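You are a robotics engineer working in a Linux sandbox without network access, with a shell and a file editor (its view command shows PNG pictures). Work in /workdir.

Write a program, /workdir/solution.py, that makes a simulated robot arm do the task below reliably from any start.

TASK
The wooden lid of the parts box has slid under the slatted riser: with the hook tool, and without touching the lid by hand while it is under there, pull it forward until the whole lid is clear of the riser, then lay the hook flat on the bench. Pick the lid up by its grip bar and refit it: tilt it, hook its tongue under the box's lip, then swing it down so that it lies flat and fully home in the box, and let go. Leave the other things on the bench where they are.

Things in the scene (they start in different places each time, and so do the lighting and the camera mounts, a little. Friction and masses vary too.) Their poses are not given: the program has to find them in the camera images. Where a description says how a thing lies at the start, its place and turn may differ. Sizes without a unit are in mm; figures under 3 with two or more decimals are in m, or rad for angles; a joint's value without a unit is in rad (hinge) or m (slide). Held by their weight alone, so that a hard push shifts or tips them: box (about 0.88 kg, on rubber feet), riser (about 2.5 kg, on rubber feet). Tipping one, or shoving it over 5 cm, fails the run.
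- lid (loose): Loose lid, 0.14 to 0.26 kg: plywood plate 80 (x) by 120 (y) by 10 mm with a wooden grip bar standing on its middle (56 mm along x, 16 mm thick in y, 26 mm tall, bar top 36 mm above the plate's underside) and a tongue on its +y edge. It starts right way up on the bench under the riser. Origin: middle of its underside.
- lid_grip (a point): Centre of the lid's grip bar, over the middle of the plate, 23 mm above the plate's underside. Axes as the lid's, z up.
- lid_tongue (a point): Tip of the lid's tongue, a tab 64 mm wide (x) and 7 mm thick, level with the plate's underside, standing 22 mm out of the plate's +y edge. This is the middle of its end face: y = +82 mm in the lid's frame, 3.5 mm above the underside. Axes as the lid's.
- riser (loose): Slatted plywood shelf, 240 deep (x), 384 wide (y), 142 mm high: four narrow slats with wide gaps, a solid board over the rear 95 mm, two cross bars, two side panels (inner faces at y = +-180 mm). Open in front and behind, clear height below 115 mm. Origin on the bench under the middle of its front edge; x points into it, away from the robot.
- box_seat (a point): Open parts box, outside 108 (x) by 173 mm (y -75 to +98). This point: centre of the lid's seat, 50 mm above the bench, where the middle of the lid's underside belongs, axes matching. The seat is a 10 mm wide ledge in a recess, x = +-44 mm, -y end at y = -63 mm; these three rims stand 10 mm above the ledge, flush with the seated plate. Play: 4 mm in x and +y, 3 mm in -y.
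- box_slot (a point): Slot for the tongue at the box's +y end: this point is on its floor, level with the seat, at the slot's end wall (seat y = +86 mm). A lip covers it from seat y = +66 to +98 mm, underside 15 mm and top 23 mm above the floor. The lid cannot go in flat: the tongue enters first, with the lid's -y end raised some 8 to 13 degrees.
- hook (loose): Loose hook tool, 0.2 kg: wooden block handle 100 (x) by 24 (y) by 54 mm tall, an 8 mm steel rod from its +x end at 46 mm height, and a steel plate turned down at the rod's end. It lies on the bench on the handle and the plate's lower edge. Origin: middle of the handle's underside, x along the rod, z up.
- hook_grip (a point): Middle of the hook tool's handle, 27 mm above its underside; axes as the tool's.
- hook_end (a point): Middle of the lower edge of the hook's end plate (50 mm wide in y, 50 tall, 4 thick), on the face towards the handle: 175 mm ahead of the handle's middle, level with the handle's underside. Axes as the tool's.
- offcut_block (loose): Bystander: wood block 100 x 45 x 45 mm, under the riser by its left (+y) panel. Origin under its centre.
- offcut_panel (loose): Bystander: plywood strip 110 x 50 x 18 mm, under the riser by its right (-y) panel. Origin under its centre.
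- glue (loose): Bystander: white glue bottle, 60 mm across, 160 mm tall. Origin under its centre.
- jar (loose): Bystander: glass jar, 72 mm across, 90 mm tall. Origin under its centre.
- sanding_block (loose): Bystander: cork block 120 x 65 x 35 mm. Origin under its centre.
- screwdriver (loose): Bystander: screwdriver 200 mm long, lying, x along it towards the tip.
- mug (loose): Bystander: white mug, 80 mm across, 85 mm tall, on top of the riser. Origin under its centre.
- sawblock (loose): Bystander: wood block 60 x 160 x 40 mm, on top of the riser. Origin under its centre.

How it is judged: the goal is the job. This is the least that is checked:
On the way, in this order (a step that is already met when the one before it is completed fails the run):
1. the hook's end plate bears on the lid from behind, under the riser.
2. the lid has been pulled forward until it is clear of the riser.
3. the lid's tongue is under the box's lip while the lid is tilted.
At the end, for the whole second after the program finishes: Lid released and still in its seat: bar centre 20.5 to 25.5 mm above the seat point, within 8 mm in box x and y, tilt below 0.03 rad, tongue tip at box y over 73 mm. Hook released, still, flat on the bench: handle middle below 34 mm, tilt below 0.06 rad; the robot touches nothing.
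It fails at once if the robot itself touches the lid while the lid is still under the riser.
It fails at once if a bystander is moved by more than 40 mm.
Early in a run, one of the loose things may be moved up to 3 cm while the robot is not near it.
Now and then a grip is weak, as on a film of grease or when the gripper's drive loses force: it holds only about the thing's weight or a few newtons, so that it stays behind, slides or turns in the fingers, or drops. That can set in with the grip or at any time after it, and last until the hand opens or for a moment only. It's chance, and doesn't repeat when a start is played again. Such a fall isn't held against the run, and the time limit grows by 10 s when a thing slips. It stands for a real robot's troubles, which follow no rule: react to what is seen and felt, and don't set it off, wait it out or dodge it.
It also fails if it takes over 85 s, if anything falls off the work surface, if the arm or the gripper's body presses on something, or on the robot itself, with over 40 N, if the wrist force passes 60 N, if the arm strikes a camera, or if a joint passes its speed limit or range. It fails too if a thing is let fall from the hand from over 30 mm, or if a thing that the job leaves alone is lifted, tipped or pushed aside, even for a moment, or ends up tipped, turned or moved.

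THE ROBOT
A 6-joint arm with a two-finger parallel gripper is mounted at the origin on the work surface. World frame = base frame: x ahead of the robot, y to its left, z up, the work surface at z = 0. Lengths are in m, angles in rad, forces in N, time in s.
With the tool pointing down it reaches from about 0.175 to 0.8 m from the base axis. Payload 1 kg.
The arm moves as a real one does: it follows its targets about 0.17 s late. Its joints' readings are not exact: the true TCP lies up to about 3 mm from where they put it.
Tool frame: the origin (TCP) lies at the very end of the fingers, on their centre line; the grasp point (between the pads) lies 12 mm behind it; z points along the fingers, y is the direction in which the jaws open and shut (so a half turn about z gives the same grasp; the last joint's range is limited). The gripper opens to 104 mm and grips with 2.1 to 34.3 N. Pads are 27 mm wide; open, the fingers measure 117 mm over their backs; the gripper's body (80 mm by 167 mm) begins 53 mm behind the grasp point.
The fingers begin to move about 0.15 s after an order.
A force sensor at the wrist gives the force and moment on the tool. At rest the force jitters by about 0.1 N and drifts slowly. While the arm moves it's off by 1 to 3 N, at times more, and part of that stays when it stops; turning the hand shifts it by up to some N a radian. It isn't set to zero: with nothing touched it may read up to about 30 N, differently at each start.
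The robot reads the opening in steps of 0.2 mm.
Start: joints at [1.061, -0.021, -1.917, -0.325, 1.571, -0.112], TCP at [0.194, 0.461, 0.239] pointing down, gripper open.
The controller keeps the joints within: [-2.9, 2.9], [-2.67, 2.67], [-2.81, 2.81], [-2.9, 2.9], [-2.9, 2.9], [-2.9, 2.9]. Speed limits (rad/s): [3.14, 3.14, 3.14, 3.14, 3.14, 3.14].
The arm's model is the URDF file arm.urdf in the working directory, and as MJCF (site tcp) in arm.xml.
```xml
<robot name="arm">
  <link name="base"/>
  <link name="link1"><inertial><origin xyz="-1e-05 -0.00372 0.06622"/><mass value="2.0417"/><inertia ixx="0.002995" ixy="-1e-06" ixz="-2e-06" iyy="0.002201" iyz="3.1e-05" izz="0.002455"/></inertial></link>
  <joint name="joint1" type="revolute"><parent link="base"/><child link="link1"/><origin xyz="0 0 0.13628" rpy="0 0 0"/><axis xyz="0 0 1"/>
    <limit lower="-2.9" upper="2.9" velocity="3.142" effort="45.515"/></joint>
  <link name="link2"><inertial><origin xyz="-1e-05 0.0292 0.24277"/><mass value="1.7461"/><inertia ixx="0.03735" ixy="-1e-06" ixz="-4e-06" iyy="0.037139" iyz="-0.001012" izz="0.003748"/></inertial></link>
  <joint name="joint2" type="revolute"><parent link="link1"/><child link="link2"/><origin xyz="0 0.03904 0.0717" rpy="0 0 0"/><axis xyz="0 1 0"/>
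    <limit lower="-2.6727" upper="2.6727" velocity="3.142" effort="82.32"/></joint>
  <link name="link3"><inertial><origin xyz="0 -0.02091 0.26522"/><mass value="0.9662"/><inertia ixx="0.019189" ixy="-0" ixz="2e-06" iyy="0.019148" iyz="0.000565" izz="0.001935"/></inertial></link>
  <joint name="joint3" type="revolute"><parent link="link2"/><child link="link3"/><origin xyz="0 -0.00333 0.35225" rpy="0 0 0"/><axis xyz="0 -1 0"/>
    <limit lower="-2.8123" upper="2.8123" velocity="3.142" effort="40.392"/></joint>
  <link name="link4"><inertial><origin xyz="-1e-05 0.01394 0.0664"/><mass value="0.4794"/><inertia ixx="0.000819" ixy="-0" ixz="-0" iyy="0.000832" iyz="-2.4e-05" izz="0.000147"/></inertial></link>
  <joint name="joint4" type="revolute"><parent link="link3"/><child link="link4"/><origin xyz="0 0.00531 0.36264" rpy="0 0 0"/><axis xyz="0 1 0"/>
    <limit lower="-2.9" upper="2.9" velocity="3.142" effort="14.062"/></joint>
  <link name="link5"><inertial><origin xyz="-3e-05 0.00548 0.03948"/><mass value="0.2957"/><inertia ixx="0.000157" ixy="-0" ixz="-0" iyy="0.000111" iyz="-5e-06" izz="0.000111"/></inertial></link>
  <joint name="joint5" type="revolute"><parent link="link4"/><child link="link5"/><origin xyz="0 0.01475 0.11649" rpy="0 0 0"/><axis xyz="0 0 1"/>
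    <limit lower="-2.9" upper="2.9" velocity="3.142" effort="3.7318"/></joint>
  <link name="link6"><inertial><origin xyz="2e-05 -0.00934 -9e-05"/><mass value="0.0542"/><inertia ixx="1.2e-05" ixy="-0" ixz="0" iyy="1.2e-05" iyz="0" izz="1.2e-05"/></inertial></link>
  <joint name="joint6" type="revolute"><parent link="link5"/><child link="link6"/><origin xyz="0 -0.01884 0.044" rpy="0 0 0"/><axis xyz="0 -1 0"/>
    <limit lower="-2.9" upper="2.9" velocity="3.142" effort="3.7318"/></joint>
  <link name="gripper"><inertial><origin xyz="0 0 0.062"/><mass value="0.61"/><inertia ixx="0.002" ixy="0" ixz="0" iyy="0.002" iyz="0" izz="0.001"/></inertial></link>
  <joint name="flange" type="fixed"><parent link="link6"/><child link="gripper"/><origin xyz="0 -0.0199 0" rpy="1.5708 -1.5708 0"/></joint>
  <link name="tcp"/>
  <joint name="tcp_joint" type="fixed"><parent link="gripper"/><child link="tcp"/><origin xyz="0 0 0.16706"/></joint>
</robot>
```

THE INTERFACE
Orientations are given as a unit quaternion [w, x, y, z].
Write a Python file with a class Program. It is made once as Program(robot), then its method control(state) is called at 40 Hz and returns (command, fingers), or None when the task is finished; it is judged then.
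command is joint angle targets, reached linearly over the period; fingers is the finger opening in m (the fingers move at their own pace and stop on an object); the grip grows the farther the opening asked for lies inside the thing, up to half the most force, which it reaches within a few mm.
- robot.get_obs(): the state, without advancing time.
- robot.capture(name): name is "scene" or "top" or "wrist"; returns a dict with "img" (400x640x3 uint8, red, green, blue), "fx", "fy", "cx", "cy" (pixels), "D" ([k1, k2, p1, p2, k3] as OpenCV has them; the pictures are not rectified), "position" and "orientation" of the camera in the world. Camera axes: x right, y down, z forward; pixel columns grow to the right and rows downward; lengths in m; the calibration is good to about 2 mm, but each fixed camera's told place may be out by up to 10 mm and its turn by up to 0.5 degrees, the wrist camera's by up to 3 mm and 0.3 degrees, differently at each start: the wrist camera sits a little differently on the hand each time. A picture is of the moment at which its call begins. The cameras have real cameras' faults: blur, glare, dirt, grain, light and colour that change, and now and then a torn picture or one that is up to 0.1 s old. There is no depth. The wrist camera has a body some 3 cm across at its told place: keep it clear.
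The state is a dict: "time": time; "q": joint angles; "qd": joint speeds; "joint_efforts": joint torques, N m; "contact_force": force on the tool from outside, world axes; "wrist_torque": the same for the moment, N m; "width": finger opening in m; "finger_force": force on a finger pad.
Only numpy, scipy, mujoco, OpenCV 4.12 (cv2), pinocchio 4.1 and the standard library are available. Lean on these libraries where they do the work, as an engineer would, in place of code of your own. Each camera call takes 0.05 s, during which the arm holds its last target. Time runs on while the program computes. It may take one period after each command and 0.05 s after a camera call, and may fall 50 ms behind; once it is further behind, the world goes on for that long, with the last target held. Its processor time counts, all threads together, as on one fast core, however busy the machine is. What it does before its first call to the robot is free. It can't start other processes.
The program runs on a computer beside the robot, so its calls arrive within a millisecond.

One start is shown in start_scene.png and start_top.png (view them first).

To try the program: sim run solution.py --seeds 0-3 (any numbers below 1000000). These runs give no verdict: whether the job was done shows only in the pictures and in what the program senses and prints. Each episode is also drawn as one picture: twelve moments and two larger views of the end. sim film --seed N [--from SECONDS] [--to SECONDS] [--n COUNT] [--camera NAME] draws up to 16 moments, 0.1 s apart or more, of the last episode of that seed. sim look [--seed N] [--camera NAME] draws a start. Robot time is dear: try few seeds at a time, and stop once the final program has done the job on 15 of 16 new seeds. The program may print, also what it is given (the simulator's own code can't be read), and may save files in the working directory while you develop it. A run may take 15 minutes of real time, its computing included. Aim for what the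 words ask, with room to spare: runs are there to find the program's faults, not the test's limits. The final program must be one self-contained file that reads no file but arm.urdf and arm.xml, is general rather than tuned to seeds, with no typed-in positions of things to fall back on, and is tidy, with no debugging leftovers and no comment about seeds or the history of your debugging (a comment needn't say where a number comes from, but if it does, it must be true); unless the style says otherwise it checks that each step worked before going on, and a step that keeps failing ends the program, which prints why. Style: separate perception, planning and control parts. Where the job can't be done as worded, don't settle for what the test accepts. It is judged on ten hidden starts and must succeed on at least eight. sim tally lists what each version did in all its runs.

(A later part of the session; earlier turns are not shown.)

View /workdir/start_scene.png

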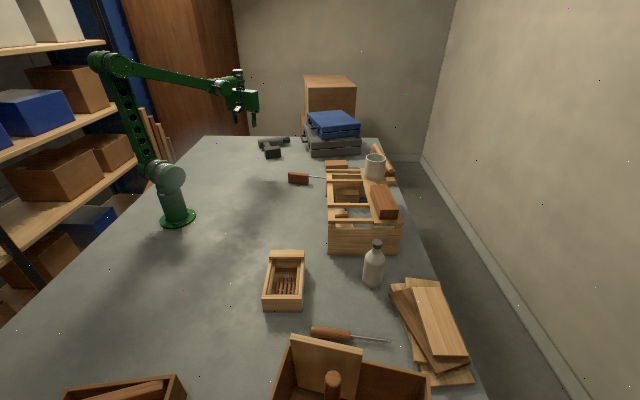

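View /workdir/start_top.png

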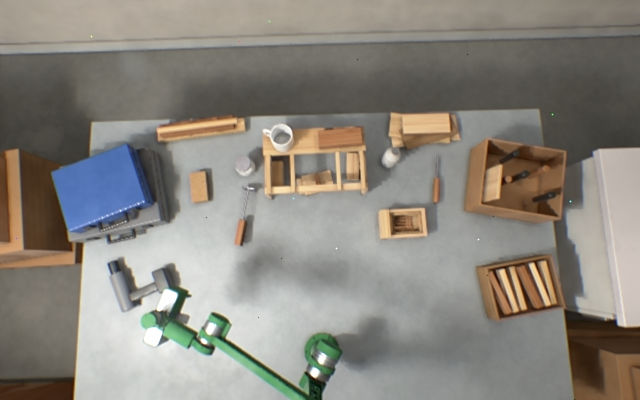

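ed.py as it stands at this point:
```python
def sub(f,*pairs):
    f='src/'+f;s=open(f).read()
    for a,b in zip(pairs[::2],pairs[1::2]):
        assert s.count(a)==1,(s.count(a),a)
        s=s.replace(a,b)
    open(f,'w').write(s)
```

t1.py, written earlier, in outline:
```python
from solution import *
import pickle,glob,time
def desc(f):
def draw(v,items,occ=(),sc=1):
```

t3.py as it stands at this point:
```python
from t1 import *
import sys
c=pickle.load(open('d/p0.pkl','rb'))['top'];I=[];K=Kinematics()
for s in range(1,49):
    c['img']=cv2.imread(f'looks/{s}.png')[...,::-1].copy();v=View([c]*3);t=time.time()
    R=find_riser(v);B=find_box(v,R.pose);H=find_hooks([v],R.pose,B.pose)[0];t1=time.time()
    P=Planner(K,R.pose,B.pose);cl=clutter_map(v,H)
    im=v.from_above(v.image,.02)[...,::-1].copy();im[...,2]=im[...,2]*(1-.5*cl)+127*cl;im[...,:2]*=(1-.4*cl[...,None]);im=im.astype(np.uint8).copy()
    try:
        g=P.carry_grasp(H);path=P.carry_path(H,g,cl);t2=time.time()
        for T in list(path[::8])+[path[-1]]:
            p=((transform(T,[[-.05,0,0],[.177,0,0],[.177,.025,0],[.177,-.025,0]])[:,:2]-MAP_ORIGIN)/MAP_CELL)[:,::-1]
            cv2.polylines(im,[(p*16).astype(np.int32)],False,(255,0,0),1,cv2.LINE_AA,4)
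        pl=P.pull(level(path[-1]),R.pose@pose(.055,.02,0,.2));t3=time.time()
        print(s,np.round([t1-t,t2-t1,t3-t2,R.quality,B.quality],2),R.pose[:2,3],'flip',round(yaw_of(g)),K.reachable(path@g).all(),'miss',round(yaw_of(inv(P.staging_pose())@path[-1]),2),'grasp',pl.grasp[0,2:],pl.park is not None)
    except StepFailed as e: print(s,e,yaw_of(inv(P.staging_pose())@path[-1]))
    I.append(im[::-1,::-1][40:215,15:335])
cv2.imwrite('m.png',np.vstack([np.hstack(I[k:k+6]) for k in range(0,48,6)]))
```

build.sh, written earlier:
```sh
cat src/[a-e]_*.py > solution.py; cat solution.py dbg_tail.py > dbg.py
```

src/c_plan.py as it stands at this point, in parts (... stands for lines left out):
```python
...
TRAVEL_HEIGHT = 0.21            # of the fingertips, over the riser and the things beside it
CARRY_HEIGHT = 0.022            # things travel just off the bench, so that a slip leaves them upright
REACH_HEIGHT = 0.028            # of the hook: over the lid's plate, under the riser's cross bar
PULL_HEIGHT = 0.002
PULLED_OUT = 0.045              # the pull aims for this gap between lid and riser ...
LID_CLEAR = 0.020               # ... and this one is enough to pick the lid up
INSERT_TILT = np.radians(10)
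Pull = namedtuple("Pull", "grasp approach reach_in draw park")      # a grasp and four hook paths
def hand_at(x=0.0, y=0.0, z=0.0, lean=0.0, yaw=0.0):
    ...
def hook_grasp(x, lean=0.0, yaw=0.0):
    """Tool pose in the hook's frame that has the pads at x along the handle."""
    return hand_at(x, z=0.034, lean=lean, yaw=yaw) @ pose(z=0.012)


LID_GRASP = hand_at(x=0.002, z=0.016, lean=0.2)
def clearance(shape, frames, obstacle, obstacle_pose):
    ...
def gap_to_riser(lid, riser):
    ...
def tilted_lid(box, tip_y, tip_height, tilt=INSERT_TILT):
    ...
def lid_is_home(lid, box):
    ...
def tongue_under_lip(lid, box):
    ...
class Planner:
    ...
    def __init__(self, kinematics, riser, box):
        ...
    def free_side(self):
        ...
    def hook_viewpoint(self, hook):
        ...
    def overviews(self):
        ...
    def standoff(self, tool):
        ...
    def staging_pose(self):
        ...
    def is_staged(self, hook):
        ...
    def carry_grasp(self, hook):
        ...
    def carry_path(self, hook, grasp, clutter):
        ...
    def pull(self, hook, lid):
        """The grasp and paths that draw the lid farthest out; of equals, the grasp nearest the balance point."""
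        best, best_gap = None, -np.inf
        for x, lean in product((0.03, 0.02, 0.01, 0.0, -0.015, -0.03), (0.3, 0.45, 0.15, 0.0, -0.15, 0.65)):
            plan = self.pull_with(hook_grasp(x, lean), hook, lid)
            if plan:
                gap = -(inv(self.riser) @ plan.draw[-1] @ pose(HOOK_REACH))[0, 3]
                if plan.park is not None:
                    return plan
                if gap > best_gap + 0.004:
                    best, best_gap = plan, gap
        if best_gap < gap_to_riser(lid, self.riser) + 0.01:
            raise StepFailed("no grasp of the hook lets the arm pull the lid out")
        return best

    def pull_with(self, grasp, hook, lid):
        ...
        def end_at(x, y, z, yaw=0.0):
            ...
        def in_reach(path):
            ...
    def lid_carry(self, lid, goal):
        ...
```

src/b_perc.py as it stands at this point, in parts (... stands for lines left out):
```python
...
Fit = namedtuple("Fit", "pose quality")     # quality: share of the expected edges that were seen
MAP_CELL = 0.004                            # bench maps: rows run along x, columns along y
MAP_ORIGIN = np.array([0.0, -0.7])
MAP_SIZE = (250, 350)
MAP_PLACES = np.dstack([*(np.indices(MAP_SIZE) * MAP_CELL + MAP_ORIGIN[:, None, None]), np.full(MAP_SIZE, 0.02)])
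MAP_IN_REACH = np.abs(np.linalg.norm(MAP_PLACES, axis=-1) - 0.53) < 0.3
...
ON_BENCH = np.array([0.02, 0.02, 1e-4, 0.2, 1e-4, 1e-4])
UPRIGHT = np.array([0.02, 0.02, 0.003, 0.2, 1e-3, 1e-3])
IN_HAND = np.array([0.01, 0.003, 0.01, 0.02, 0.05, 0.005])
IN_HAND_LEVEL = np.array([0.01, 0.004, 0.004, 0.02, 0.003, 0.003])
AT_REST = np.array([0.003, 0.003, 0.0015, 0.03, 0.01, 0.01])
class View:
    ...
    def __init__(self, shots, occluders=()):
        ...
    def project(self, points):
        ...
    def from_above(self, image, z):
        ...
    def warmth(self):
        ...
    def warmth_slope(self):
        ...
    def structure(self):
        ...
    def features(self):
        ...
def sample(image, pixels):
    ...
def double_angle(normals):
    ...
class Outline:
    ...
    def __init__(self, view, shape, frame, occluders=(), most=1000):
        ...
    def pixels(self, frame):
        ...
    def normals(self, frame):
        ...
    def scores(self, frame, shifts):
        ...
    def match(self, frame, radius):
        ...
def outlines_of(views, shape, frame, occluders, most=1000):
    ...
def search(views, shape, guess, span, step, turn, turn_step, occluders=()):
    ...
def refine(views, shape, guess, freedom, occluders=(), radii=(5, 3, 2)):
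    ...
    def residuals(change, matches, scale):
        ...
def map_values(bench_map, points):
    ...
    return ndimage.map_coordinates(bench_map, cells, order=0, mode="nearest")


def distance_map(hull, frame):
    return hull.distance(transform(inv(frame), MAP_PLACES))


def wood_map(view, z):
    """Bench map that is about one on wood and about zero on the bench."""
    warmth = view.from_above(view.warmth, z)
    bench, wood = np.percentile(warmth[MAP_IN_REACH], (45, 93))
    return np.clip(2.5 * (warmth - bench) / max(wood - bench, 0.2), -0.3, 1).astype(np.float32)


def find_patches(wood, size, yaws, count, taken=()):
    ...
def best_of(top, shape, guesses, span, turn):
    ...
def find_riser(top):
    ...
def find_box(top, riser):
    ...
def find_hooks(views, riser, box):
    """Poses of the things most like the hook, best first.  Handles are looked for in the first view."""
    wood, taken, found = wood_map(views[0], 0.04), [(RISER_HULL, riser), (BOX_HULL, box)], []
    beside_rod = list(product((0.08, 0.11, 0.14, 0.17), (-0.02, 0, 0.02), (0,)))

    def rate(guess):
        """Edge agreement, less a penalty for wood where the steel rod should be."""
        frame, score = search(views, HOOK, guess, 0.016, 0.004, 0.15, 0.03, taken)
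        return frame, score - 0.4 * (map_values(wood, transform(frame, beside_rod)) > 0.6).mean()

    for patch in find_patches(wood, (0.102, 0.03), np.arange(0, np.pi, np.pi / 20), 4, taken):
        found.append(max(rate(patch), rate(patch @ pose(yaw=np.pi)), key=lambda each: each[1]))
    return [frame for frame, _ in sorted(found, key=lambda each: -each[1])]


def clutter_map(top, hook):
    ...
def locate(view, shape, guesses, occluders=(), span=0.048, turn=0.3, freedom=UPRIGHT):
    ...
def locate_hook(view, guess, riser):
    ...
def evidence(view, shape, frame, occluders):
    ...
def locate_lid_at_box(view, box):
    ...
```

```bash
cd /workdir; mv d/run_* old/; python - <<'E'
from ed import sub
sub('c_plan.py','''along the handle."""
    return hand_at(x, z=0.034, lean=lean, yaw=yaw)''','''along the handle and the gripper's body clear of it."""
    body_over_pads = 0.053 * np.cos(lean) - 0.04 * abs(np.sin(lean))
    return hand_at(x, z=max(0.034, 0.065 - body_over_pads), lean=lean, yaw=yaw)''',
'''        for x, lean in product((0.03, 0.02, 0.01, 0.0, -0.015, -0.03), (0.3, 0.45, 0.15, 0.0, -0.15, 0.65)):
''','''        places = (0.03, 0.02, 0.01, 0.0, -0.015, -0.03)
        for x, lean in [*product(places, (0.3, 0.45, 0.15, 0.0, -0.15)), *product(places[-3:], (0.6,))]:
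''')
sub('b_perc.py','''def wood_map(view, z):
    """Bench map that is about one on wood and about zero on the bench."""''','''def wood_map(view, z, gain=2.5):
    """Bench map that is about one on wood and about zero on the bench; a low gain favours red wood."""''',
'np.clip(2.5 * (warmth - bench) / max(wood - bench, 0.2), -0.3, 1)','np.clip(gain * (warmth - bench) / max(wood - bench, 0.2), -0.12 * gain, 1)',
'wood_map(views[0], 0.04)','wood_map(views[0], 0.04, gain=1.2)',
'''        """Edge agreement, less a penalty for wood where the steel rod should be."""
''','''        """Edge agreement, with credit for wood on the handle and a penalty for wood by the steel rod."""
''','''        return frame, score - 0.4 * (map_values(wood, transform(frame, beside_rod)) > 0.6).mean()
''','''        on_handle, by_rod = (map_values(wood, transform(frame, each)).mean() for each in (handle, beside_rod))
        return frame, score + 0.3 * min(on_handle, 0.7) - 0.3 * max(by_rod, 0.1)
''','''    beside_rod =''','''    handle = [(along, 0, 0) for along in np.linspace(-0.035, 0.035, 8)]
    beside_rod =''')
E
sh build.sh; cat > t8.py <<'E'
from t1 import *
for f in sorted(glob.glob('old/run_*')+glob.glob('d/run_*')):
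    L=pickle.load(open(f,'rb'));V={}
    for s,w,tool,cam,t in L['views'][:3]: V[cam]=View(s,[(gripper_outline(w),tool)])
    R=find_riser(V['top']);B=find_box(V['top'],R.pose);H=find_hooks([V['top'],V['scene']],R.pose,B.pose)
    T=[x['pose'] for x in L['fits'] if x['shape']=='HOOK' and x['q']>.45][0]
    print(f,round(R.quality,2),round(B.quality,2),[(round(float(distance(h,T)),2),round(float(yaw_of(inv(T)@h)),1)) for h in H])
E
python t8.py & (python t6.py | tail -8) & python t3.py > t3.txt; wait; grep -v flip t3.txt; awk '$5<.65||$6<.65' t3.txt
```

View /workdir/m.png

```bash
cd /workdir; cat src/c_plan.py src/d_ctrl.py; awk 'length>120' solution.py
```

```bash
cd /workdir; cat src/e_task.py
```

```text
old/run_16033.pkl 0.85 0.83 [(0.01, -0.0), (0.8, -0.2), (0.24, 2.8), (0.19, -2.0)]
old/run_28923.pkl 0.86 0.79 [(0.01, 0.0), (0.8, 0.3), (0.22, -0.4), (0.18, -2.0)]
old/run_32524.pkl 0.85 0.82 [(0.03, 0.0), (0.11, -1.2), (0.93, -1.0), (0.92, 0.7)]
old/run_32737.pkl 0.87 0.79 [(0.0, -0.0), (0.88, 2.1), (0.09, 0.9), (0.19, 0.7)]
old/run_33129.pkl 0.56 0.46 [(0.01, 0.0), (0.28, -0.1), (0.29, -1.4), (0.73, -0.7)]
old/run_41284.pkl 0.83 0.7 [(0.0, 0.0), (0.83, -3.0), (0.14, 3.0), (0.84, 1.7)]
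old/run_47360.pkl 0.86 0.79 [(0.0, 0.2), (0.73, -0.5), (0.22, -2.0), (0.3, -2.2)]
old/run_62188.pkl 0.82 0.81 [(0.84, -3.1), (0.23, 0.3), (0.79, -1.4), (0.84, -2.1)]
old/run_76772.pkl 0.84 0.74 [(0.02, 0.1), (1.02, 1.0), (0.17, 2.8), (0.1, -0.7)]
old/run_78950.pkl 0.86 0.72 [(0.0, -0.0), (0.93, 2.5), (0.13, 1.3), (0.19, 3.0)]
old/run_97871.pkl 0.87 0.79 [(0.02, -0.0), (0.2, -1.3), (1.07, 2.2), (1.0, -3.0)]
no grasp of the hook lets the arm pull the lid out 18 1 (100, array([0.4668, 0.0962]), array([0.0766, 0.0177]), array([0.3555, 0.4333]))
no grasp of the hook lets the arm pull the lid out 18 1 (271, array([ 0.4683, -0.0808]), array([0.0897, 0.0231]), array([ 0.5354, -0.4139]))
Counter({1: 205, 2: 92, 'fail': 2, 3: 1}) 0.43909454345703125
9 [1.44 0.4  0.01 0.52 0.68] [0.6318 0.0121] flip 0 True miss -0.05 grasp [0.435  0.0352] True
```

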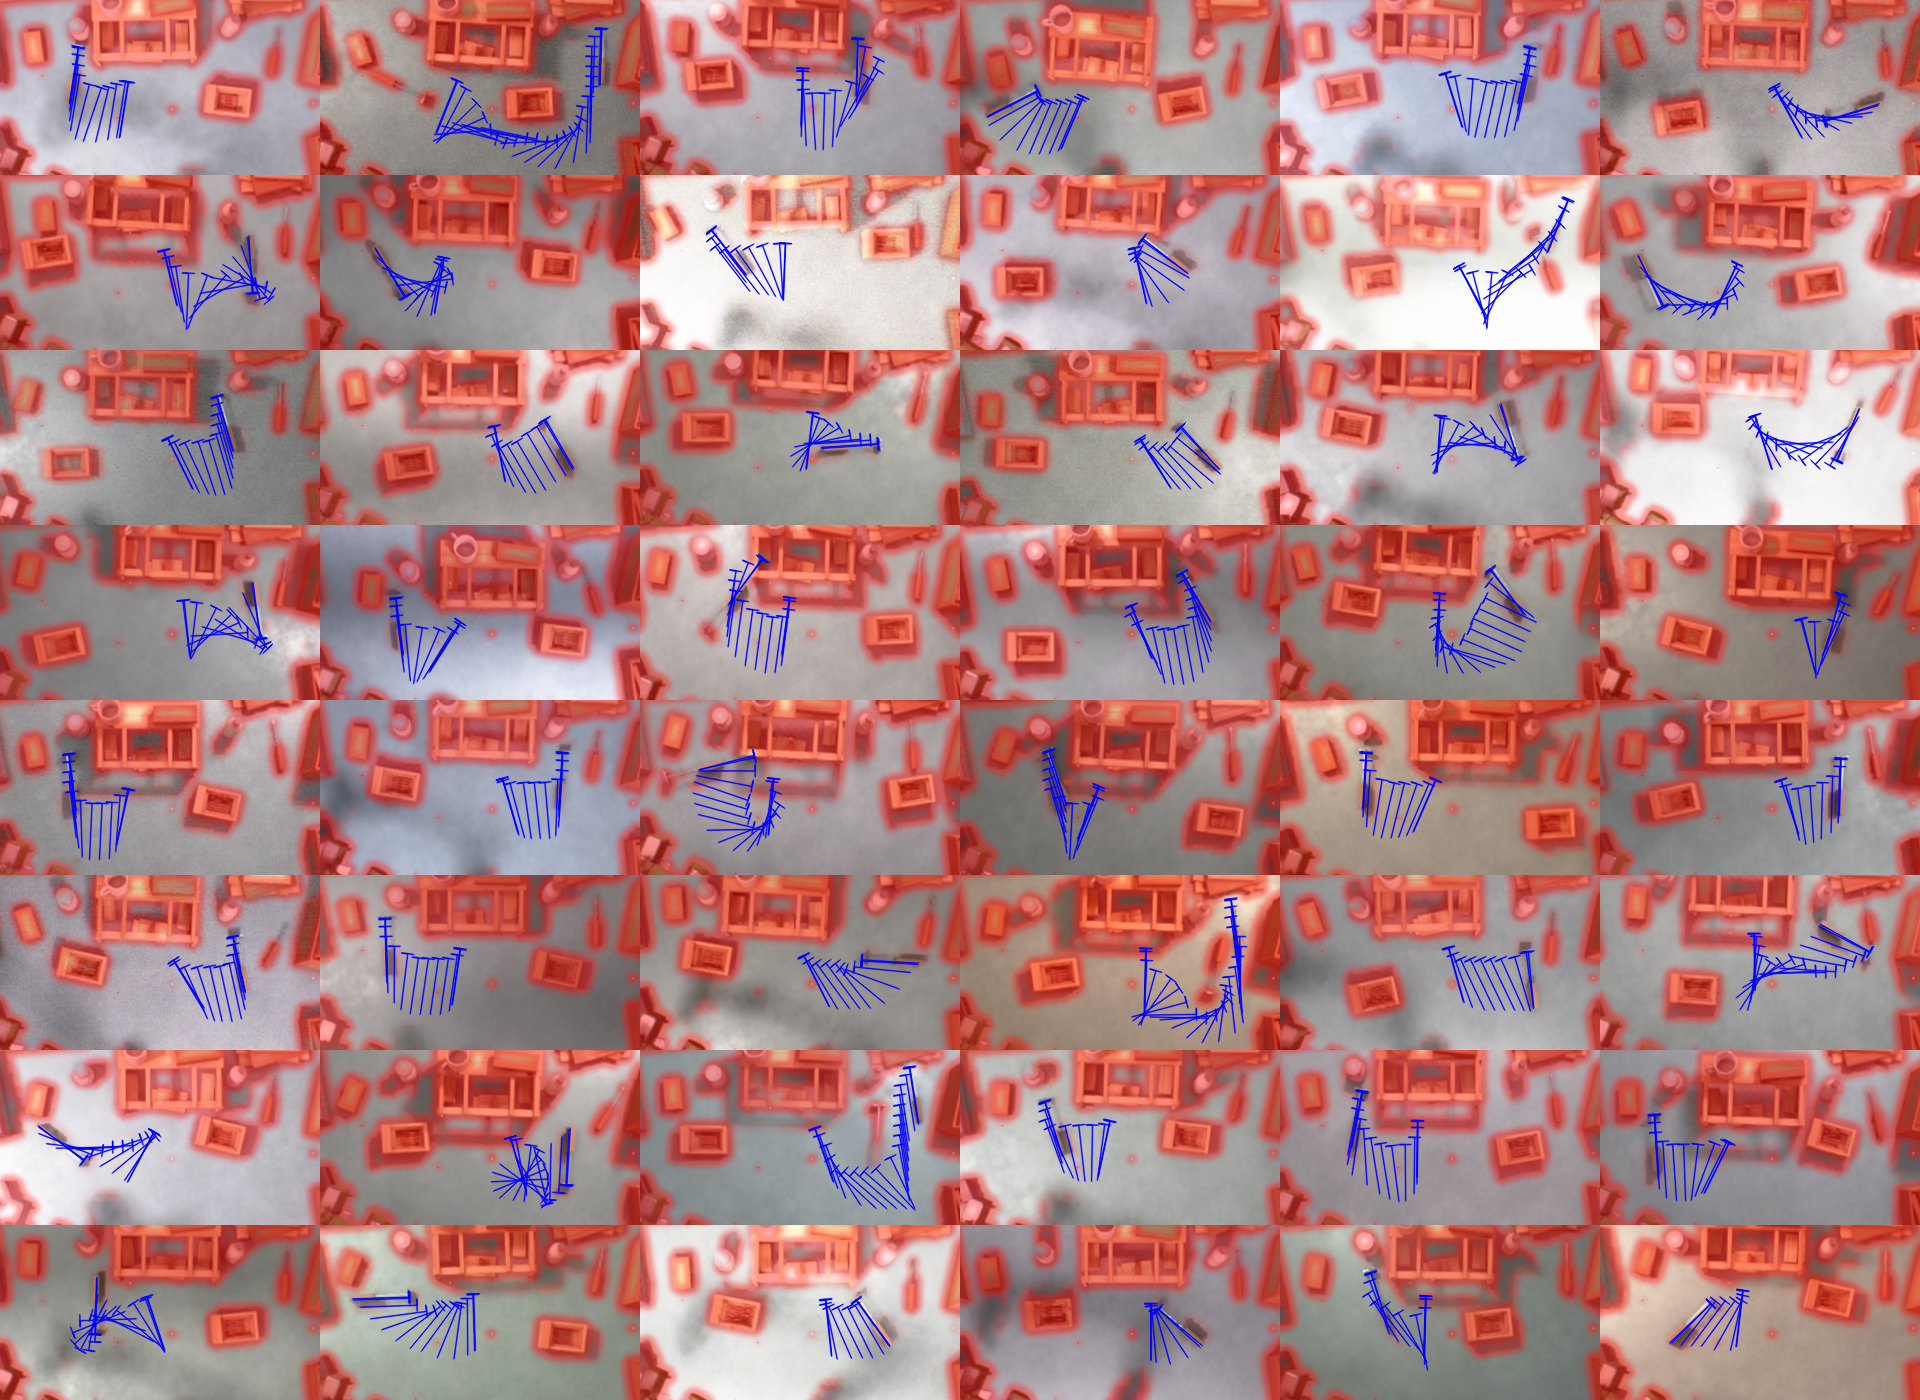

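```text
# =============================================================================
# Planning
# =============================================================================

TRAVEL_HEIGHT = 0.21            # of the fingertips, over the riser and the things beside it
CARRY_HEIGHT = 0.022            # things travel just off the bench, so that a slip leaves them upright
REACH_HEIGHT = 0.028            # of the hook: over the lid's plate, under the riser's cross bar
PULL_HEIGHT = 0.002
PULLED_OUT = 0.045              # the pull aims for this gap between lid and riser ...
LID_CLEAR = 0.020               # ... and this one is enough to pick the lid up
INSERT_TILT = np.radians(10)

Pull = namedtuple("Pull", "grasp approach reach_in draw park")      # a grasp and four hook paths


def hand_at(x=0.0, y=0.0, z=0.0, lean=0.0, yaw=0.0):
    """A tool pose, fingers down and camera towards +x; a positive lean takes the wrist back towards -x."""
    return pose(x, y, z, yaw, -lean) @ POINTING_DOWN


def hook_grasp(x, lean=0.0, yaw=0.0):
    """Tool pose in the hook's frame that has the pads at x along the handle and the gripper's body clear of it."""
    body_over_pads = 0.053 * np.cos(lean) - 0.04 * abs(np.sin(lean))
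    return hand_at(x, z=max(0.034, 0.065 - body_over_pads), lean=lean, yaw=yaw) @ pose(z=0.012)


LID_GRASP = hand_at(x=0.002, z=0.016, lean=0.2)


def clearance(shape, frames, obstacle, obstacle_pose):
    """Least distance between an obstacle and a shape at a pose or along a path."""
    return obstacle.distance(transform(inv(obstacle_pose) @ frames, shape.edges[0])).min()


def gap_to_riser(lid, riser):
    """How far the whole lid is in front of the riser; negative while any of it is under."""
    return -transform(inv(riser) @ lid, LID.edges[0])[:, 0].max()


def tilted_lid(box, tip_y, tip_height, tilt=INSERT_TILT):
    """Lid pose with the tongue's lower edge at tip_y, tip_height over the slot's floor."""
    return box @ pose(y=tip_y, z=SEAT_HEIGHT + tip_height, roll=-tilt) @ pose(y=-TONGUE_TIP)


def lid_is_home(lid, box):
    """Whether the lid lies in the recess rather than on a rim, allowing for the camera's error."""
    seated = inv(box @ pose(z=SEAT_HEIGHT)) @ lid
    _, y, z = seated[:3, 3]
    corners = transform(seated, list(product((-0.04, 0.04), (-0.06, 0.06), (0,))))
    inside = np.abs(corners[:, 0]).max() < 0.0455 and -0.0045 < y < 0.006
    return inside and abs(z) < 0.003 and tilt_of(seated) < 0.03


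def tongue_under_lip(lid, box):
    x, y, z = transform(inv(box) @ lid, [[0, TONGUE_TIP, 0]])[0]
    return abs(x) < 0.02 and 0.064 < y < 0.092 and 0.04 < z < 0.062


class Planner:
    """Chooses grasps and paths.  `riser` and `box` are kept up to date by the task."""

    def __init__(self, kinematics, riser, box):
        self.kinematics, self.riser, self.box = kinematics, riser, box

    @property
    def free_side(self):
        """+1 or -1: the side, in the riser's y, on which the box is not."""
        return -np.sign((inv(self.riser) @ self.box)[1, 3])

    def hook_viewpoint(self, hook):
        """A tool pose from which the wrist camera sees the whole hook, or None if there is none."""
        for yaw, x in product((0, np.pi), (0.06, 0.02)):
            frame = hook @ hand_at(x, z=0.245, yaw=yaw)
            if self.kinematics.reachable(frame, margin=[0.03] * 5 + [0.2]):
                return frame
        return None

    def overviews(self):
        """High tool poses from which the wrist camera sees each half of the arm's reach."""
        return [pose(yaw=side * 0.5) @ hand_at(0.36, z=0.42, lean=0.25) for side in (self.free_side, -self.free_side)]

    def standoff(self, tool):
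        """The tool pose before and after a grasp: above it, with the fingertips out from under the riser."""
        x, y, _ = (inv(self.riser) @ tool)[:3, 3]
        back = max(x + 0.035, 0) if abs(y) < 0.18 else 0
        return pose(*(-back * self.riser[:2, 0]), 0.05) @ tool

    def staging_pose(self):
        """Where the hook waits before it goes in: pointing at the riser, swung aside if the base is near."""
        for share in np.linspace(0, 1, 11):
            end = pose(-0.06, self.free_side * (0.05 + 0.1 * share), yaw=-self.free_side * 0.9 * share)
            hook = level(self.riser) @ end @ pose(-HOOK_REACH)
            if self.kinematics.reachable(hook @ hook_grasp(-0.02, lean=0.3), margin=0.03):
                break
        return hook

    def is_staged(self, hook):
        """Whether the hook lies in front of the riser's opening or in it, roughly facing in."""
        end = inv(self.riser) @ hook @ pose(HOOK_REACH)
        return (end[0, 3] > -0.13 and -0.12 < self.free_side * end[1, 3] < 0.22
                and -0.6 < -self.free_side * yaw_of(end) < 1.4)

    def carry_grasp(self, hook):
        """A grasp near the hook's balance point from which the wrist can turn it to face the riser."""
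        for x, yaw in product((0.03, 0.015, 0.0, -0.02), (0, np.pi)):
            grasp = hook_grasp(x, yaw=yaw)
            if (self.kinematics.reachable(hook @ grasp, margin=[0, 0, 0, 0, 0, 0.2])
                    and clearance(HAND, hook @ grasp, RISER_HULL, self.riser) > 0.008):
                return grasp
        raise StepFailed("there is no room to grasp the hook")

    def carry_path(self, hook, grasp, clutter):
        """Hook path along the bench to the staging pose, or as near to it as the wrist can turn.

        It is the cheapest way through a grid of places and headings of the hook's middle.
        """
        step, turns, middle = 0.02, 36, pose(0.06)
        start, goal = hook @ middle, self.staging_pose() @ middle
        ends = np.array([start[:2, 3], goal[:2, 3]]) - start[:2, 3]
        first = np.floor((ends.min(0) - (0.16, 0.1)) / step).astype(int)
        last = np.ceil((ends.max(0) + (0.06, 0.1)) / step).astype(int)
        cells = np.mgrid[first[0]:last[0] + 1, first[1]:last[1] + 1, :turns]
        size = cells.shape[1:]
        x, y, yaw = (cells.reshape(3, -1).T * (step, step, 2 * np.pi / turns) + (*start[:2, 3], yaw_of(start))).T
        frames = pose(x, y, CARRY_HEIGHT, yaw) @ inv(middle)

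        outline = [(along, 0, 0) for along in np.arange(-0.05, 0.16, 0.025)] + [(0.18, -0.025, 0), (0.18, 0.025, 0)]
        hand = transform(grasp, [(a, b, -0.065) for a in (-0.04, 0.04) for b in (-0.084, -0.04, 0.04, 0.084)])
        near_riser, near_box = (np.maximum(1 - distance_map(*each) / 0.07, 0)**3
                                for each in ((RISER_HULL, self.riser), (BOX_HULL, self.box)))
        abreast_of_riser = np.clip(1 + transform(inv(self.riser), MAP_PLACES)[..., 0] / 0.06, 0, 2)
        hook_cost = 25 * clutter**2 + 100 * (near_riser + near_box) + 8 * abreast_of_riser
        cost = (1 + map_values(hook_cost, transform(frames, outline)).max(1)
                + map_values(3 * clutter**2 + 100 * near_riser, transform(frames, hand)).max(1))
        free = self.kinematics.reachable(frames @ grasp, margin=[0.03, 0.03, 0.04, 0.03, 0.03, 0.1])

        index = np.arange(len(frames)).reshape(size)
        source = index[-first[0], -first[1], 0]
        free[source] = True
        links = []
        for move in product((-1, 0, 1), repeat=3):
            if move > (0, 0, 0):
                a, b = (each[1:-1, 1:-1].ravel() for each in (index, np.roll(index, move, (0, 1, 2))))
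                a, b = a[free[a] & free[b]], b[free[a] & free[b]]
                links.append((a, b, (cost[a] + cost[b]) * np.linalg.norm(move)))
        a, b, weights = map(np.concatenate, zip(*links))
        graph = sparse.csr_matrix((weights, (a, b)), shape=(len(frames),) * 2)
        total, previous = sparse.csgraph.dijkstra(graph, False, source, return_predecessors=True)

        heading_miss = np.abs(np.angle(np.exp(1j * (yaw - yaw_of(goal)))))
        miss = np.hypot(x - goal[0, 3], y - goal[1, 3]) + 0.15 * heading_miss
        route = [np.argmin(8000 * miss + total)]
        while route[0] != source:
            route.insert(0, previous[route[0]])
        corners = np.column_stack([x[route], y[route], np.unwrap(yaw[route])])
        padded = np.pad(corners, ((2, 2), (0, 0)), "edge").repeat(4, axis=0)
        x, y, yaw = ndimage.gaussian_filter1d(padded, 4, axis=0, mode="nearest", truncate=2.5).T
        return pose(x, y, CARRY_HEIGHT, yaw) @ inv(middle)

    def pull(self, hook, lid):
        """The grasp and paths that draw the lid farthest out; of equals, the grasp nearest the balance point."""
        best, best_gap = None, -np.inf
        places = (0.03, 0.02, 0.01, 0.0, -0.015, -0.03)
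        for x, lean in [*product(places, (0.3, 0.45, 0.15, 0.0, -0.15)), *product(places[-3:], (0.6,))]:
            plan = self.pull_with(hook_grasp(x, lean), hook, lid)
            if plan:
                gap = -(inv(self.riser) @ plan.draw[-1] @ pose(HOOK_REACH))[0, 3]
                if plan.park is not None:
                    return plan
                if gap > best_gap + 0.004:
                    best, best_gap = plan, gap
        if best_gap < gap_to_riser(lid, self.riser) + 0.01:
            raise StepFailed("no grasp of the hook lets the arm pull the lid out")
        return best

    def pull_with(self, grasp, hook, lid):
        riser = level(self.riser)

        def end_at(x, y, z, yaw=0.0):
            """Hook pose from the place of its end plate in the riser's frame."""
            return riser @ pose(x, y, z, yaw) @ pose(-HOOK_REACH)

        def in_reach(path):
            return (self.kinematics.reachable(path @ grasp).all()
                    and clearance(HAND, path[::4] @ grasp, BOX_HULL, self.box) > 0.008)

        lid_x, lid_y, _ = transform(inv(riser) @ lid, [[0, 0.005, 0]])[0]        # its balance point
        skew = abs(yaw_of(inv(riser) @ lid))
        back = lid_x + min(0.04 / np.cos(skew) + 0.025 * np.tan(skew), 0.085)
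        end_x, end_y, _ = (inv(riser) @ hook @ pose(HOOK_REACH))[:3, 3]
        behind, lifted = back + 0.014, raised(hook, REACH_HEIGHT)

        if end_x > lid_x + 0.033 and abs(end_y - lid_y) < 0.018:
            behind, lid_y = end_x, end_y        # the plate is behind the lid already
            approaches = [polyline(raised(hook, 0.008), end_at(behind, lid_y, 0.008))]
            reach_in = approaches[0][-1:]
        else:
            # The plate passes over the lid beside the grip bar, on the side that has more room.
            inside = end_x > lid_x - 0.045
            side = np.sign(end_y - lid_y) if inside or abs(lid_y) < 0.015 else -np.sign(lid_y)
            lane, gate = lid_y + side * 0.05, max(lid_x - 0.06, min(end_x, behind))
            approaches = [polyline(lifted, end_at(gate, lane, REACH_HEIGHT, -self.free_side * swing))
                          for swing in (0, 0.3, 0.6)]
            reach_in = polyline(end_at(behind, lane, REACH_HEIGHT), end_at(behind, lid_y, REACH_HEIGHT - 0.008))
        deepest = interpolate(reach_in[-1], end_at(behind, lid_y, PULL_HEIGHT))
        if clearance(HAND, deepest @ grasp, RISER_HULL, riser) < 0.014 or not in_reach(reach_in):
            return None
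        for approach in approaches:
            entry = interpolate(approach[-1], reach_in[0])
            way_in = np.concatenate([[hook], approach, entry])
            if in_reach(way_in) and clearance(HAND, way_in[::3] @ grasp, RISER_HULL, riser) > 0.01:
                break
        else:
            return None

        # The lid is drawn a little aslant if it would come out close to the box.
        for drift in self.free_side * np.array([0, 0.01, 0.02, 0.03]):
            drawn = riser @ pose(-PULLED_OUT - 0.04, lid_y - 0.005 + drift)
            if clearance(LID, drawn, BOX_HULL, self.box) > 0.03:
                break
        y, stops = lid_y + drift, np.arange(min(-PULLED_OUT, behind), behind + 0.001, 0.005)
        for stop in stops[self.kinematics.reachable(end_at(stops, y, PULL_HEIGHT) @ grasp)]:
            park = polyline(end_at(stop + 0.012, y, 0.008),
                            end_at(min(stop + 0.012, -0.02), y + self.free_side * 0.15, 0.012))
            draw = interpolate(deepest[-1], end_at(stop, y, PULL_HEIGHT))
            finished = stop < -LID_CLEAR - 0.012
            if in_reach(draw) and (in_reach(park) or not finished):
                return Pull(grasp, approach, np.concatenate([entry, reach_in]), draw, park if finished else None)
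        return None

    def lid_carry(self, lid, goal):
        """Lid path to a pose over the box: low until it is near the box, then up and over."""
        over = goal[2, 3] + 0.012
        low = interpolate(lid, level(goal, lid[2, 3]))
        near = [clearance(LID, each, BOX_HULL, self.box) < 0.04
                or clearance(LID, each, RISER_HULL, self.riser) < LID_CLEAR for each in low]
        rise = low[np.argmax(near)]
        corner = level(rise, over)
        if clearance(LID, interpolate(corner, goal), RISER_HULL, self.riser) < LID_CLEAR - 0.005:
            corner = pose(y=goal[1, 3] - corner[1, 3]) @ corner
        return polyline(lid, rise, level(rise, over), corner, raised(goal, 0.005), goal)


# =============================================================================
# Control
# =============================================================================

PERIOD = 0.025
JOINT_SPEED = 1.8
BURDEN_CHANGE = np.array([1.3, 0.13])       # N and N m


class Blocked(StepFailed):
    """The tool met more force than the move allows."""


class Slipped(StepFailed):
    """The held thing has moved in the fingers or left them."""


class Arm:
    """Guarded motion.  The moves are generators that yield one command per period."""

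    def __init__(self, kinematics, state):
        self.kinematics = kinematics
        self.target, self.opening = np.array(state["q"]), state["width"]
        self.held_width = None          # of the thing in the fingers, while the grip is watched
        self.least_grip = 0.0           # finger force below which that grip counts as lost
        self.loads, self.grips = deque(maxlen=12), deque(maxlen=4)
        self.update(state)

    def update(self, state):
        self.state = state
        self.tool = self.kinematics.forward(state["q"])
        self.grips.append(state["finger_force"])
        self.loads.append([*state["contact_force"], state["wrist_torque"] @ self.tool[:3, 1]])

    @property
    def force(self):
        return np.array(self.loads)[-3:, :3].mean(0)

    @property
    def burden(self):
        """Vertical force and moment about the jaws' axis, well smoothed: they change when a held thing sags."""
        return np.median(np.array(self.loads)[:, 2:], axis=0)

    @property
    def aim(self):
        return self.kinematics.forward(self.target)

    def wait(self, seconds):
        for _ in range(round(seconds / PERIOD)):
            yield self.target, self.opening

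    def trajectory(self, frames, speed, turn_speed):
        """Smooth joint targets, one per period, from the present target through the tool poses."""
        frames = np.concatenate([interpolate(self.aim, frames[0]), frames])
        joints = self.kinematics.inverse(frames)
        jumps = np.abs(np.diff(joints, axis=0)).max(1)
        if not ((np.abs(joints) < self.kinematics.LIMITS + 0.02).all() and jumps.max() < 0.5):
            raise StepFailed("the path leaves the arm's reach")
        shifts = np.linalg.norm(np.diff(frames[:, :3, 3], axis=0), axis=1)
        turns = Rotation.from_matrix((inv(frames[:-1]) @ frames[1:])[:, :3, :3]).magnitude()
        times = np.r_[0, np.cumsum(np.max([shifts / speed, turns / turn_speed, jumps / JOINT_SPEED], axis=0) + 1e-6)]
        window = np.hanning(int((0.25 + 0.6 * speed) / PERIOD))
        ticks = np.arange(-(len(window) - 3) * PERIOD, times[-1] + (len(window) - 1) * PERIOD, PERIOD)
        return np.column_stack([np.convolve(np.interp(ticks, times, joint), window / window.sum(), "valid")
                                for joint in joints.T])

    def follow(self, frames, speed, turn_speed=1.2, force_limit=12.0, settle=0.0, weigh=False):
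        """Take the tool through the poses; stop on too much force or on losing the held thing.

        With `weigh`, also stop if the held thing comes to rest on something.  The sensor is
        noisy in motion, so the arm pauses to make sure.
        """
        targets = self.trajectory(np.reshape(frames, (-1, 4, 4)), speed, turn_speed)
        unloaded, burden = self.force, self.burden
        for self.target in [*targets, *[targets[-1]] * round(settle / PERIOD)]:
            yield self.target, self.opening
            load = np.linalg.norm(self.force - unloaded)
            if load > force_limit:
                self.target = np.array(self.state["q"])
                yield from self.wait(0.3)
                raise Blocked(f"the tool met a force of {load:.1f} N")
            if self.held_width and self.state["width"] < self.held_width - 0.004:
                yield from self.wait(0.3)
                raise Slipped("the fingers have closed on nothing")
            if self.held_width and max(self.grips) < self.least_grip:
                yield from self.wait(0.3)
                raise Slipped("the grip has lost its force")
            if weigh and (np.abs(self.burden - burden) > BURDEN_CHANGE).any():
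                yield from self.wait(0.6)
                if (np.abs(self.burden - burden) > 0.85 * BURDEN_CHANGE).any():
                    raise Slipped("it no longer hangs free in the fingers")

    def travel(self, goal, settle=0.35):
        """Move the empty hand up, across and down to the goal; a long way is gone at a safe height."""
        far = distance(goal, self.aim) > 0.08
        height = TRAVEL_HEIGHT if far else max(goal[2, 3], self.aim[2, 3] - 0.05)
        start, end = (raised(each, max(height - each[2, 3], 0)) for each in (self.aim, goal))
        joints = np.linspace(self.kinematics.inverse(start), self.kinematics.inverse(end), 40)
        across = np.array([self.kinematics.forward(q) for q in joints])
        across[:, 2, 3] = np.linspace(start[2, 3], end[2, 3], len(across))
        path = np.concatenate([interpolate(self.aim, start), across, interpolate(end, goal)])
        yield from self.follow(path, speed=0.45, turn_speed=2.5, force_limit=18.0, settle=settle)

    def lower_to_touch(self, goal, speed, force=3.0):
        """Move towards the goal until something bears; returns whether it did."""
        try:
            yield from self.follow(goal, speed, force_limit=force, settle=0.2)
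        except Blocked:
            return True
        return False

    def grip(self, thickness, least_grip):
        self.opening = 0.0
        widths = deque([np.inf], maxlen=5)
        yield from self.wait(0.25)
        for _ in range(round(1.5 / PERIOD)):
            widths.append(self.state["width"])
            if widths[0] - widths[-1] < 0.0003:
                break
            yield from self.wait(PERIOD)
        if abs(self.state["width"] - thickness) > 0.004:
            raise StepFailed(f"the fingers stopped {1000 * self.state['width']:.0f} mm apart, "
                             f"not {1000 * thickness:.0f} mm")
        self.held_width, self.least_grip = self.state["width"], least_grip

    def release(self, opening):
        self.opening, self.held_width = opening, None
        for _ in range(round(1.5 / PERIOD)):
            if self.state["width"] > opening - 0.004:
                return
            yield from self.wait(PERIOD)
        raise StepFailed("the fingers do not open")
```

```text
# =============================================================================
# Task
# =============================================================================

ATTEMPTS = 4
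GOOD_FIT = 0.5
HOOK_WEIGHT = 2.0
FIRM_GRIP = 7.0
HOOK_OPENING = 0.056
LID_OPENING = 0.044

# What the hand holds: its shape, its pose in the tool frame, how well that fitted,
# and the tool pose at which it was picked up.
Held = namedtuple("Held", "shape in_tool quality picked_at")


class Task:
    """The job, step by step, as generators of arm commands."""

    def __init__(self, robot, arm):
        self.robot, self.arm = robot, arm
        self.planner = self.top = self.clutter = self.held = None
        self.hook = self.lid = None     # latest known poses
        self.hook_parked = False        # seen lying on the bench, beside the pulled-out lid
        self.lid_mislaid = False        # handled since its pose was last measured
        self.lid_hooked = False         # its tongue has been put under the lip

    def run(self):
        try:
            yield from self.attempt("finding the things", self.survey)
            yield from self.attempt("bringing the hook to the riser", self.stage_hook, self.put_hook_down)
            yield from self.attempt("pulling the lid out", self.pull_lid_out, self.put_hook_down)
            yield from self.attempt("measuring the box", self.look_at_box)
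            yield from self.attempt("refitting the lid", self.refit_lid, self.put_lid_down)
            self.report("done: the lid is home and the hook lies on the bench")
        except StepFailed as failure:
            self.report(f"giving up: {failure}")

    def attempt(self, name, step, recover=None):
        for _ in range(ATTEMPTS):
            try:
                self.report(name)
                return (yield from step())
            except StepFailed as failure:
                reason = str(failure)
                self.report(f"{name} failed: {reason}")
            if recover:
                yield from recover()
        raise StepFailed(f"{name} failed {ATTEMPTS} times, last because {reason}")

    def report(self, text):
        print(f"[{self.arm.state['time']:5.1f} s] {text}")

    # ---- looking ------------------------------------------------------------

    def view(self, camera):
        gripper = [(gripper_outline(self.arm.state["width"]), self.arm.tool)]
        return View([self.robot.capture(camera) for _ in range(3)], gripper)

    @staticmethod
    def checked(fit, name):
        if fit.quality < GOOD_FIT:
            raise StepFailed(f"the {name} is not to be seen (only {fit.quality:.0%} of its edges match)")
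        return fit.pose

    def survey(self):
        yield from self.arm.wait(PERIOD)
        self.top = self.view("top")
        riser = self.checked(find_riser(self.top), "riser")
        box = self.checked(find_box(self.top, riser), "box")
        self.planner = Planner(self.arm.kinematics, riser, box)

    def look_at_hook(self):
        """Measure the hook's pose: where it was left, else where the fixed cameras or a high view suggest."""
        self.arm.opening = HOOK_OPENING
        riser, box = self.planner.riser, self.planner.box
        if self.hook is not None and (yield from self.confirm_hook([self.hook])):
            return
        first, second = find_hooks([self.view("top"), self.view("scene")], riser, box)[:2]
        if (yield from self.confirm_hook([first, second, first @ pose(yaw=np.pi)])):
            return
        for viewpoint in self.planner.overviews():
            yield from self.arm.travel(viewpoint)
            first = find_hooks([self.view("wrist"), self.view("scene")], riser, box)[0]
            if (yield from self.confirm_hook([first, first @ pose(yaw=np.pi)])):
                return
        raise StepFailed("the hook is not to be seen")

    def confirm_hook(self, guesses):
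        for guess in guesses:
            viewpoint = self.planner.hook_viewpoint(guess)
            if viewpoint is not None:
                yield from self.arm.travel(viewpoint)
                hook = locate_hook(self.view("wrist"), guess, self.planner.riser)
                if hook is not None:
                    self.hook = hook
                    return True
        return False

    def look_under_riser(self):
        riser = level(self.planner.riser)
        self.arm.opening = 0.1
        yield from self.arm.travel(riser @ hand_at(0.05, -0.018, TRAVEL_HEIGHT, lean=0.25))
        view = self.view("wrist")
        riser = self.planner.riser = self.checked(locate(view, RISER, [riser], span=0.06, turn=0.15), "riser")
        guesses = [level(riser) @ pose(x) for x in (-0.05, 0.05, 0.13)]
        self.lid = self.checked(locate(view, LID, guesses, [(RISER, riser)], span=0.066, turn=0.6), "lid")

    def look_at_lid(self):
        """Fit of the lid on the bench near where it is thought to be."""
        self.arm.opening = LID_OPENING
        lid = level(self.lid)
        yield from self.arm.travel(lid @ hand_at(-0.035, -0.008, 0.17, lean=0.2))
        around = [(RISER, self.planner.riser), (BOX, self.planner.box), (HOOK, self.hook)]
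        return locate(self.view("wrist"), LID, [lid], around, span=0.075, turn=0.6)

    def view_box(self):
        self.arm.opening = LID_OPENING
        yield from self.arm.travel(level(self.planner.box) @ hand_at(-0.05, -0.006, 0.135, lean=0.2))
        return self.view("wrist")

    def look_at_box(self):
        view = yield from self.view_box()
        self.planner.box = self.checked(locate(view, BOX, [level(self.planner.box)], span=0.06), "box")

    def look_at_lid_in_box(self):
        """Fit of the lid in or on the box; the box's pose is brought up to date too."""
        view = yield from self.view_box()
        covered = [(LID_OVERSIZE, self.planner.box @ pose(z=SEAT_HEIGHT))]
        box = locate(view, BOX, [self.planner.box], covered, span=0.006, turn=0.06)
        if box.quality > 0.65:
            self.planner.box = box.pose
        return locate_lid_at_box(view, self.planner.box)

    # ---- holding ------------------------------------------------------------

    @property
    def held_pose(self):
        return self.arm.aim @ self.held.in_tool

    def pick(self, shape, frame, grasp, thickness, least_grip=0.0):
        """Come down from the standoff, grip, and measure how the thing sits in the hand."""
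        yield from self.arm.follow(frame @ grasp, speed=0.09, force_limit=7.0, settle=0.1)
        yield from self.arm.grip(thickness, least_grip)
        fit = refine([self.view("wrist")], shape, self.arm.tool @ inv(grasp), IN_HAND_LEVEL,
                     [(BOX_LIP, self.planner.box)], radii=(9, 5, 3, 2))
        self.held = Held(shape, inv(self.arm.tool) @ fit.pose, fit.quality, self.arm.aim)

    def slip(self):
        """How the held thing has moved in the hand, in its own frame; raises Slipped if it is not seen there."""
        expected = self.arm.tool @ self.held.in_tool
        fit = refine([self.view("wrist")], self.held.shape, expected, IN_HAND, radii=(10, 5, 2))
        if fit.quality < 0.6 * self.held.quality:
            raise Slipped("it is no longer where it was in the fingers")
        return inv(expected) @ fit.pose

    def let_go(self, opening):
        yield from self.arm.release(opening)
        self.held = None
        yield from self.arm.follow(self.planner.standoff(self.arm.aim), speed=0.2)

    # ---- the hook -----------------------------------------------------------

    def pick_hook(self, grasp, height):
        """Grip the hook and lift it, making sure by its weight that it has come along."""
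        hook, standoff = self.hook, self.planner.standoff(self.hook @ grasp)
        yield from self.arm.travel(standoff, settle=0.45)
        empty = self.arm.burden[0]
        close_up, _ = search([self.view("wrist")], HOOK, hook, 0.032, 0.001, 0.06, 0.03, [(RISER, self.planner.riser)])
        if distance(close_up, hook) > 0.008:
            yield from self.look_at_hook()
            if distance(self.hook, hook) > 0.004:
                raise StepFailed("the hook has been moved")
            yield from self.arm.travel(standoff)
        yield from self.pick(HOOK, hook, grasp, HANDLE_THICKNESS, FIRM_GRIP)
        yield from self.arm.follow(raised(self.arm.aim, height), speed=0.1, settle=0.45)
        if empty - self.arm.burden[0] < 0.35 * HOOK_WEIGHT:
            raise Slipped("the hook has stayed on the bench")

    def check_hook_grip(self):
        ends = np.array([[0, 0, 0], [HOOK_REACH, 0, 0]])
        moved = np.linalg.norm(transform(self.slip(), ends) - ends, axis=1).max()
        if moved > 0.014:
            raise Slipped(f"the hook has moved {1000 * moved:.0f} mm in the fingers")

    def put_hook_down(self):
        """Set the hook on the bench where it is, let go and draw back."""
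        if self.held:
            self.arm.held_width = None
            drop = self.held.picked_at[2, 3] - self.arm.aim[2, 3]
            yield from self.arm.lower_to_touch(raised(self.arm.aim, drop), speed=0.03, force=6.0)
            self.hook = level(self.held_pose)
        if self.arm.aim[2, 3] < 0.1:
            yield from self.let_go(HOOK_OPENING)

    def stage_hook(self):
        """Carry the hook to the front of the riser, with a new grasp if one turn of the wrist is not enough."""
        for _ in range(3):
            yield from self.look_at_hook()
            if self.clutter is None:
                self.clutter = clutter_map(self.top, self.hook)
            grasp = self.planner.carry_grasp(self.hook)
            path = self.planner.carry_path(self.hook, grasp, self.clutter)
            yield from self.pick_hook(grasp, CARRY_HEIGHT)
            yield from self.arm.follow(path @ grasp, speed=0.2, turn_speed=1.5, force_limit=7.0, settle=0.1)
            yield from self.put_hook_down()
            if self.planner.is_staged(self.hook):
                return
        raise StepFailed("the hook cannot be turned to face the riser")

    def pull_lid_out(self):
        """Pull until the lid is clear; near the base that takes a second stroke with a new grasp."""
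        for _ in range(4):
            in_the_open = self.lid is not None and gap_to_riser(self.lid, self.planner.riser) > -0.01
            fit = (yield from self.look_at_lid()) if in_the_open else None
            if fit and fit.quality > GOOD_FIT:
                self.lid = fit.pose
            else:
                yield from self.look_under_riser()
            if self.hook_parked and gap_to_riser(self.lid, self.planner.riser) > LID_CLEAR:
                return
            yield from self.stroke()
        raise StepFailed("the lid is still under the riser")

    def stroke(self):
        """Reach behind the lid with the hook, draw it forward and put the hook down."""
        yield from self.look_at_hook()
        if not self.planner.is_staged(self.hook):
            yield from self.stage_hook()
            yield from self.look_at_hook()
        plan = self.planner.pull(self.hook, level(self.lid))
        self.hook_parked = False
        yield from self.pick_hook(plan.grasp, plan.approach[0, 2, 3])
        yield from self.arm.follow(plan.approach @ plan.grasp, speed=0.12, force_limit=7.0, settle=0.45)
        self.check_hook_grip()
        yield from self.arm.follow(plan.reach_in @ plan.grasp, speed=0.08, force_limit=6.0, weigh=True)
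        yield from self.arm.follow(plan.draw[0] @ plan.grasp, speed=0.05, force_limit=6.0, settle=0.15)
        try:
            yield from self.arm.follow(plan.draw @ plan.grasp, speed=0.08, force_limit=10.0, settle=0.3)
            self.check_hook_grip()
        finally:
            self.lid = level(self.held_pose) @ pose(HOOK_REACH - 0.04, -0.005)
        if plan.park is not None:
            yield from self.arm.follow(plan.park @ plan.grasp, speed=0.12, force_limit=7.0)
        yield from self.put_hook_down()
        if plan.park is not None:
            yield from self.look_at_hook()
            self.hook_parked = abs((inv(self.lid) @ self.hook @ pose(HOOK_REACH))[1, 3]) > 0.1

    # ---- the lid ------------------------------------------------------------

    def refit_lid(self):
        if self.lid_mislaid:
            yield from self.find_lid()
        if not (self.lid_hooked and lid_is_home(self.lid, self.planner.box)):
            yield from self.arm.travel(self.planner.standoff(self.lid @ LID_GRASP), settle=0.0)
            yield from self.pick(LID, self.lid, LID_GRASP, BAR_THICKNESS)
            self.lid_mislaid = True
            if not tongue_under_lip(self.lid, self.planner.box):
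                yield from self.bring_lid_to_slot()
            yield from self.seat_lid()
            yield from self.find_lid()
            if not lid_is_home(self.lid, self.planner.box):
                raise StepFailed("the lid does not lie flat in its seat")

    def find_lid(self):
        """Measure the pose of the lid after letting go of it, at the box or on the bench."""
        looks = [self.look_at_lid_in_box, self.look_at_lid]
        if BOX_HULL.distance((inv(self.planner.box) @ level(self.lid))[:3, 3]) > 0.01:
            looks.reverse()
        for look in looks:
            fit = yield from look()
            if fit.quality >= GOOD_FIT:
                break
        self.lid = self.checked(fit, "lid")
        self.lid_mislaid = False

    def move_lid(self, path, **manner):
        yield from self.arm.follow(path @ inv(self.held.in_tool), **manner)

    def track_lid(self):
        """Look at the lid in the hand; if it has moved, take note of how it sits now.  Returns by how much."""
        change = self.slip()
        moved = max(np.linalg.norm(change[:3, 3]), 0.04 * tilt_of(change))
        if moved < 0.0015:
            return 0.0
        self.report(f"the lid has shifted {1000 * moved:.0f} mm in the fingers")
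        self.held = self.held._replace(in_tool=self.held.in_tool @ change)
        return moved

    def bring_lid_to_slot(self):
        """Carry the lid over the box and lower it, tilted, until its tongue is in front of the slot."""
        box = self.planner.box
        yield from self.arm.follow(raised(self.arm.aim, CARRY_HEIGHT), speed=0.08, force_limit=7.0, settle=0.3)
        if self.track_lid() > 0.004 or max(self.arm.grips) < FIRM_GRIP:
            raise Slipped("the lid is not held firmly")
        yield from self.move_lid(self.planner.lid_carry(self.held_pose, tilted_lid(box, 0.057, 0.026)),
                                 speed=0.22, force_limit=9.0, settle=0.35)
        if self.track_lid():
            yield from self.move_lid(tilted_lid(box, 0.057, 0.026), speed=0.05)
        yield from self.move_lid(tilted_lid(box, 0.059, 0.003), speed=0.04, force_limit=5.0, settle=0.15)

    def seat_lid(self):
        """Slide the tongue under the lip, swing the lid down about the tongue's end and let go."""
        box = self.planner.box
        tip_y = (inv(box) @ self.held_pose @ pose(y=TONGUE_TIP))[1, 3]
        slide = polyline(tilted_lid(box, tip_y, 0.0025), tilted_lid(box, 0.0825, 0.002))
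        yield from self.move_lid(slide, speed=0.02, turn_speed=0.2, force_limit=5.0, settle=0.2)
        self.lid_hooked = True
        swing = tilted_lid(box, 0.083, np.linspace(0.002, 0.0015, 10), np.linspace(INSERT_TILT, 0, 10))
        yield from self.move_lid(swing, speed=0.02, turn_speed=0.15, force_limit=6.0, settle=0.2)
        yield from self.arm.lower_to_touch(raised(self.arm.aim, -0.004), speed=0.006, force=2.0)
        self.lid = self.held_pose
        yield from self.let_go(LID_OPENING)

    def put_lid_down(self):
        """Lower the lid on to whatever is under it, let go and draw back."""
        self.lid_mislaid = True
        if self.held:
            self.arm.held_width = None
            if self.arm.state["width"] > 0.01:
                at_box = clearance(LID, level(self.held_pose, 0.02), BOX_HULL, self.planner.box) == 0
                drop = at_box * SEAT_HEIGHT + self.planner.box[2, 3] - self.held_pose[2, 3]
                yield from self.arm.lower_to_touch(raised(self.arm.aim, drop), speed=0.02)
            self.lid = self.held_pose
        yield from self.let_go(LID_OPENING)


class Program:
    def __init__(self, robot):
        kinematics = Kinematics()
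        for shape in (LID, HOOK, BOX, RISER, HAND):
            shape.edges     # sampled now, before the clock starts
        self.arm = Arm(kinematics, robot.get_obs())
        self.task = Task(robot, self.arm)
        self.commands = self.task.run()

    def control(self, state):
        self.arm.update(state)
        return next(self.commands, None)
```

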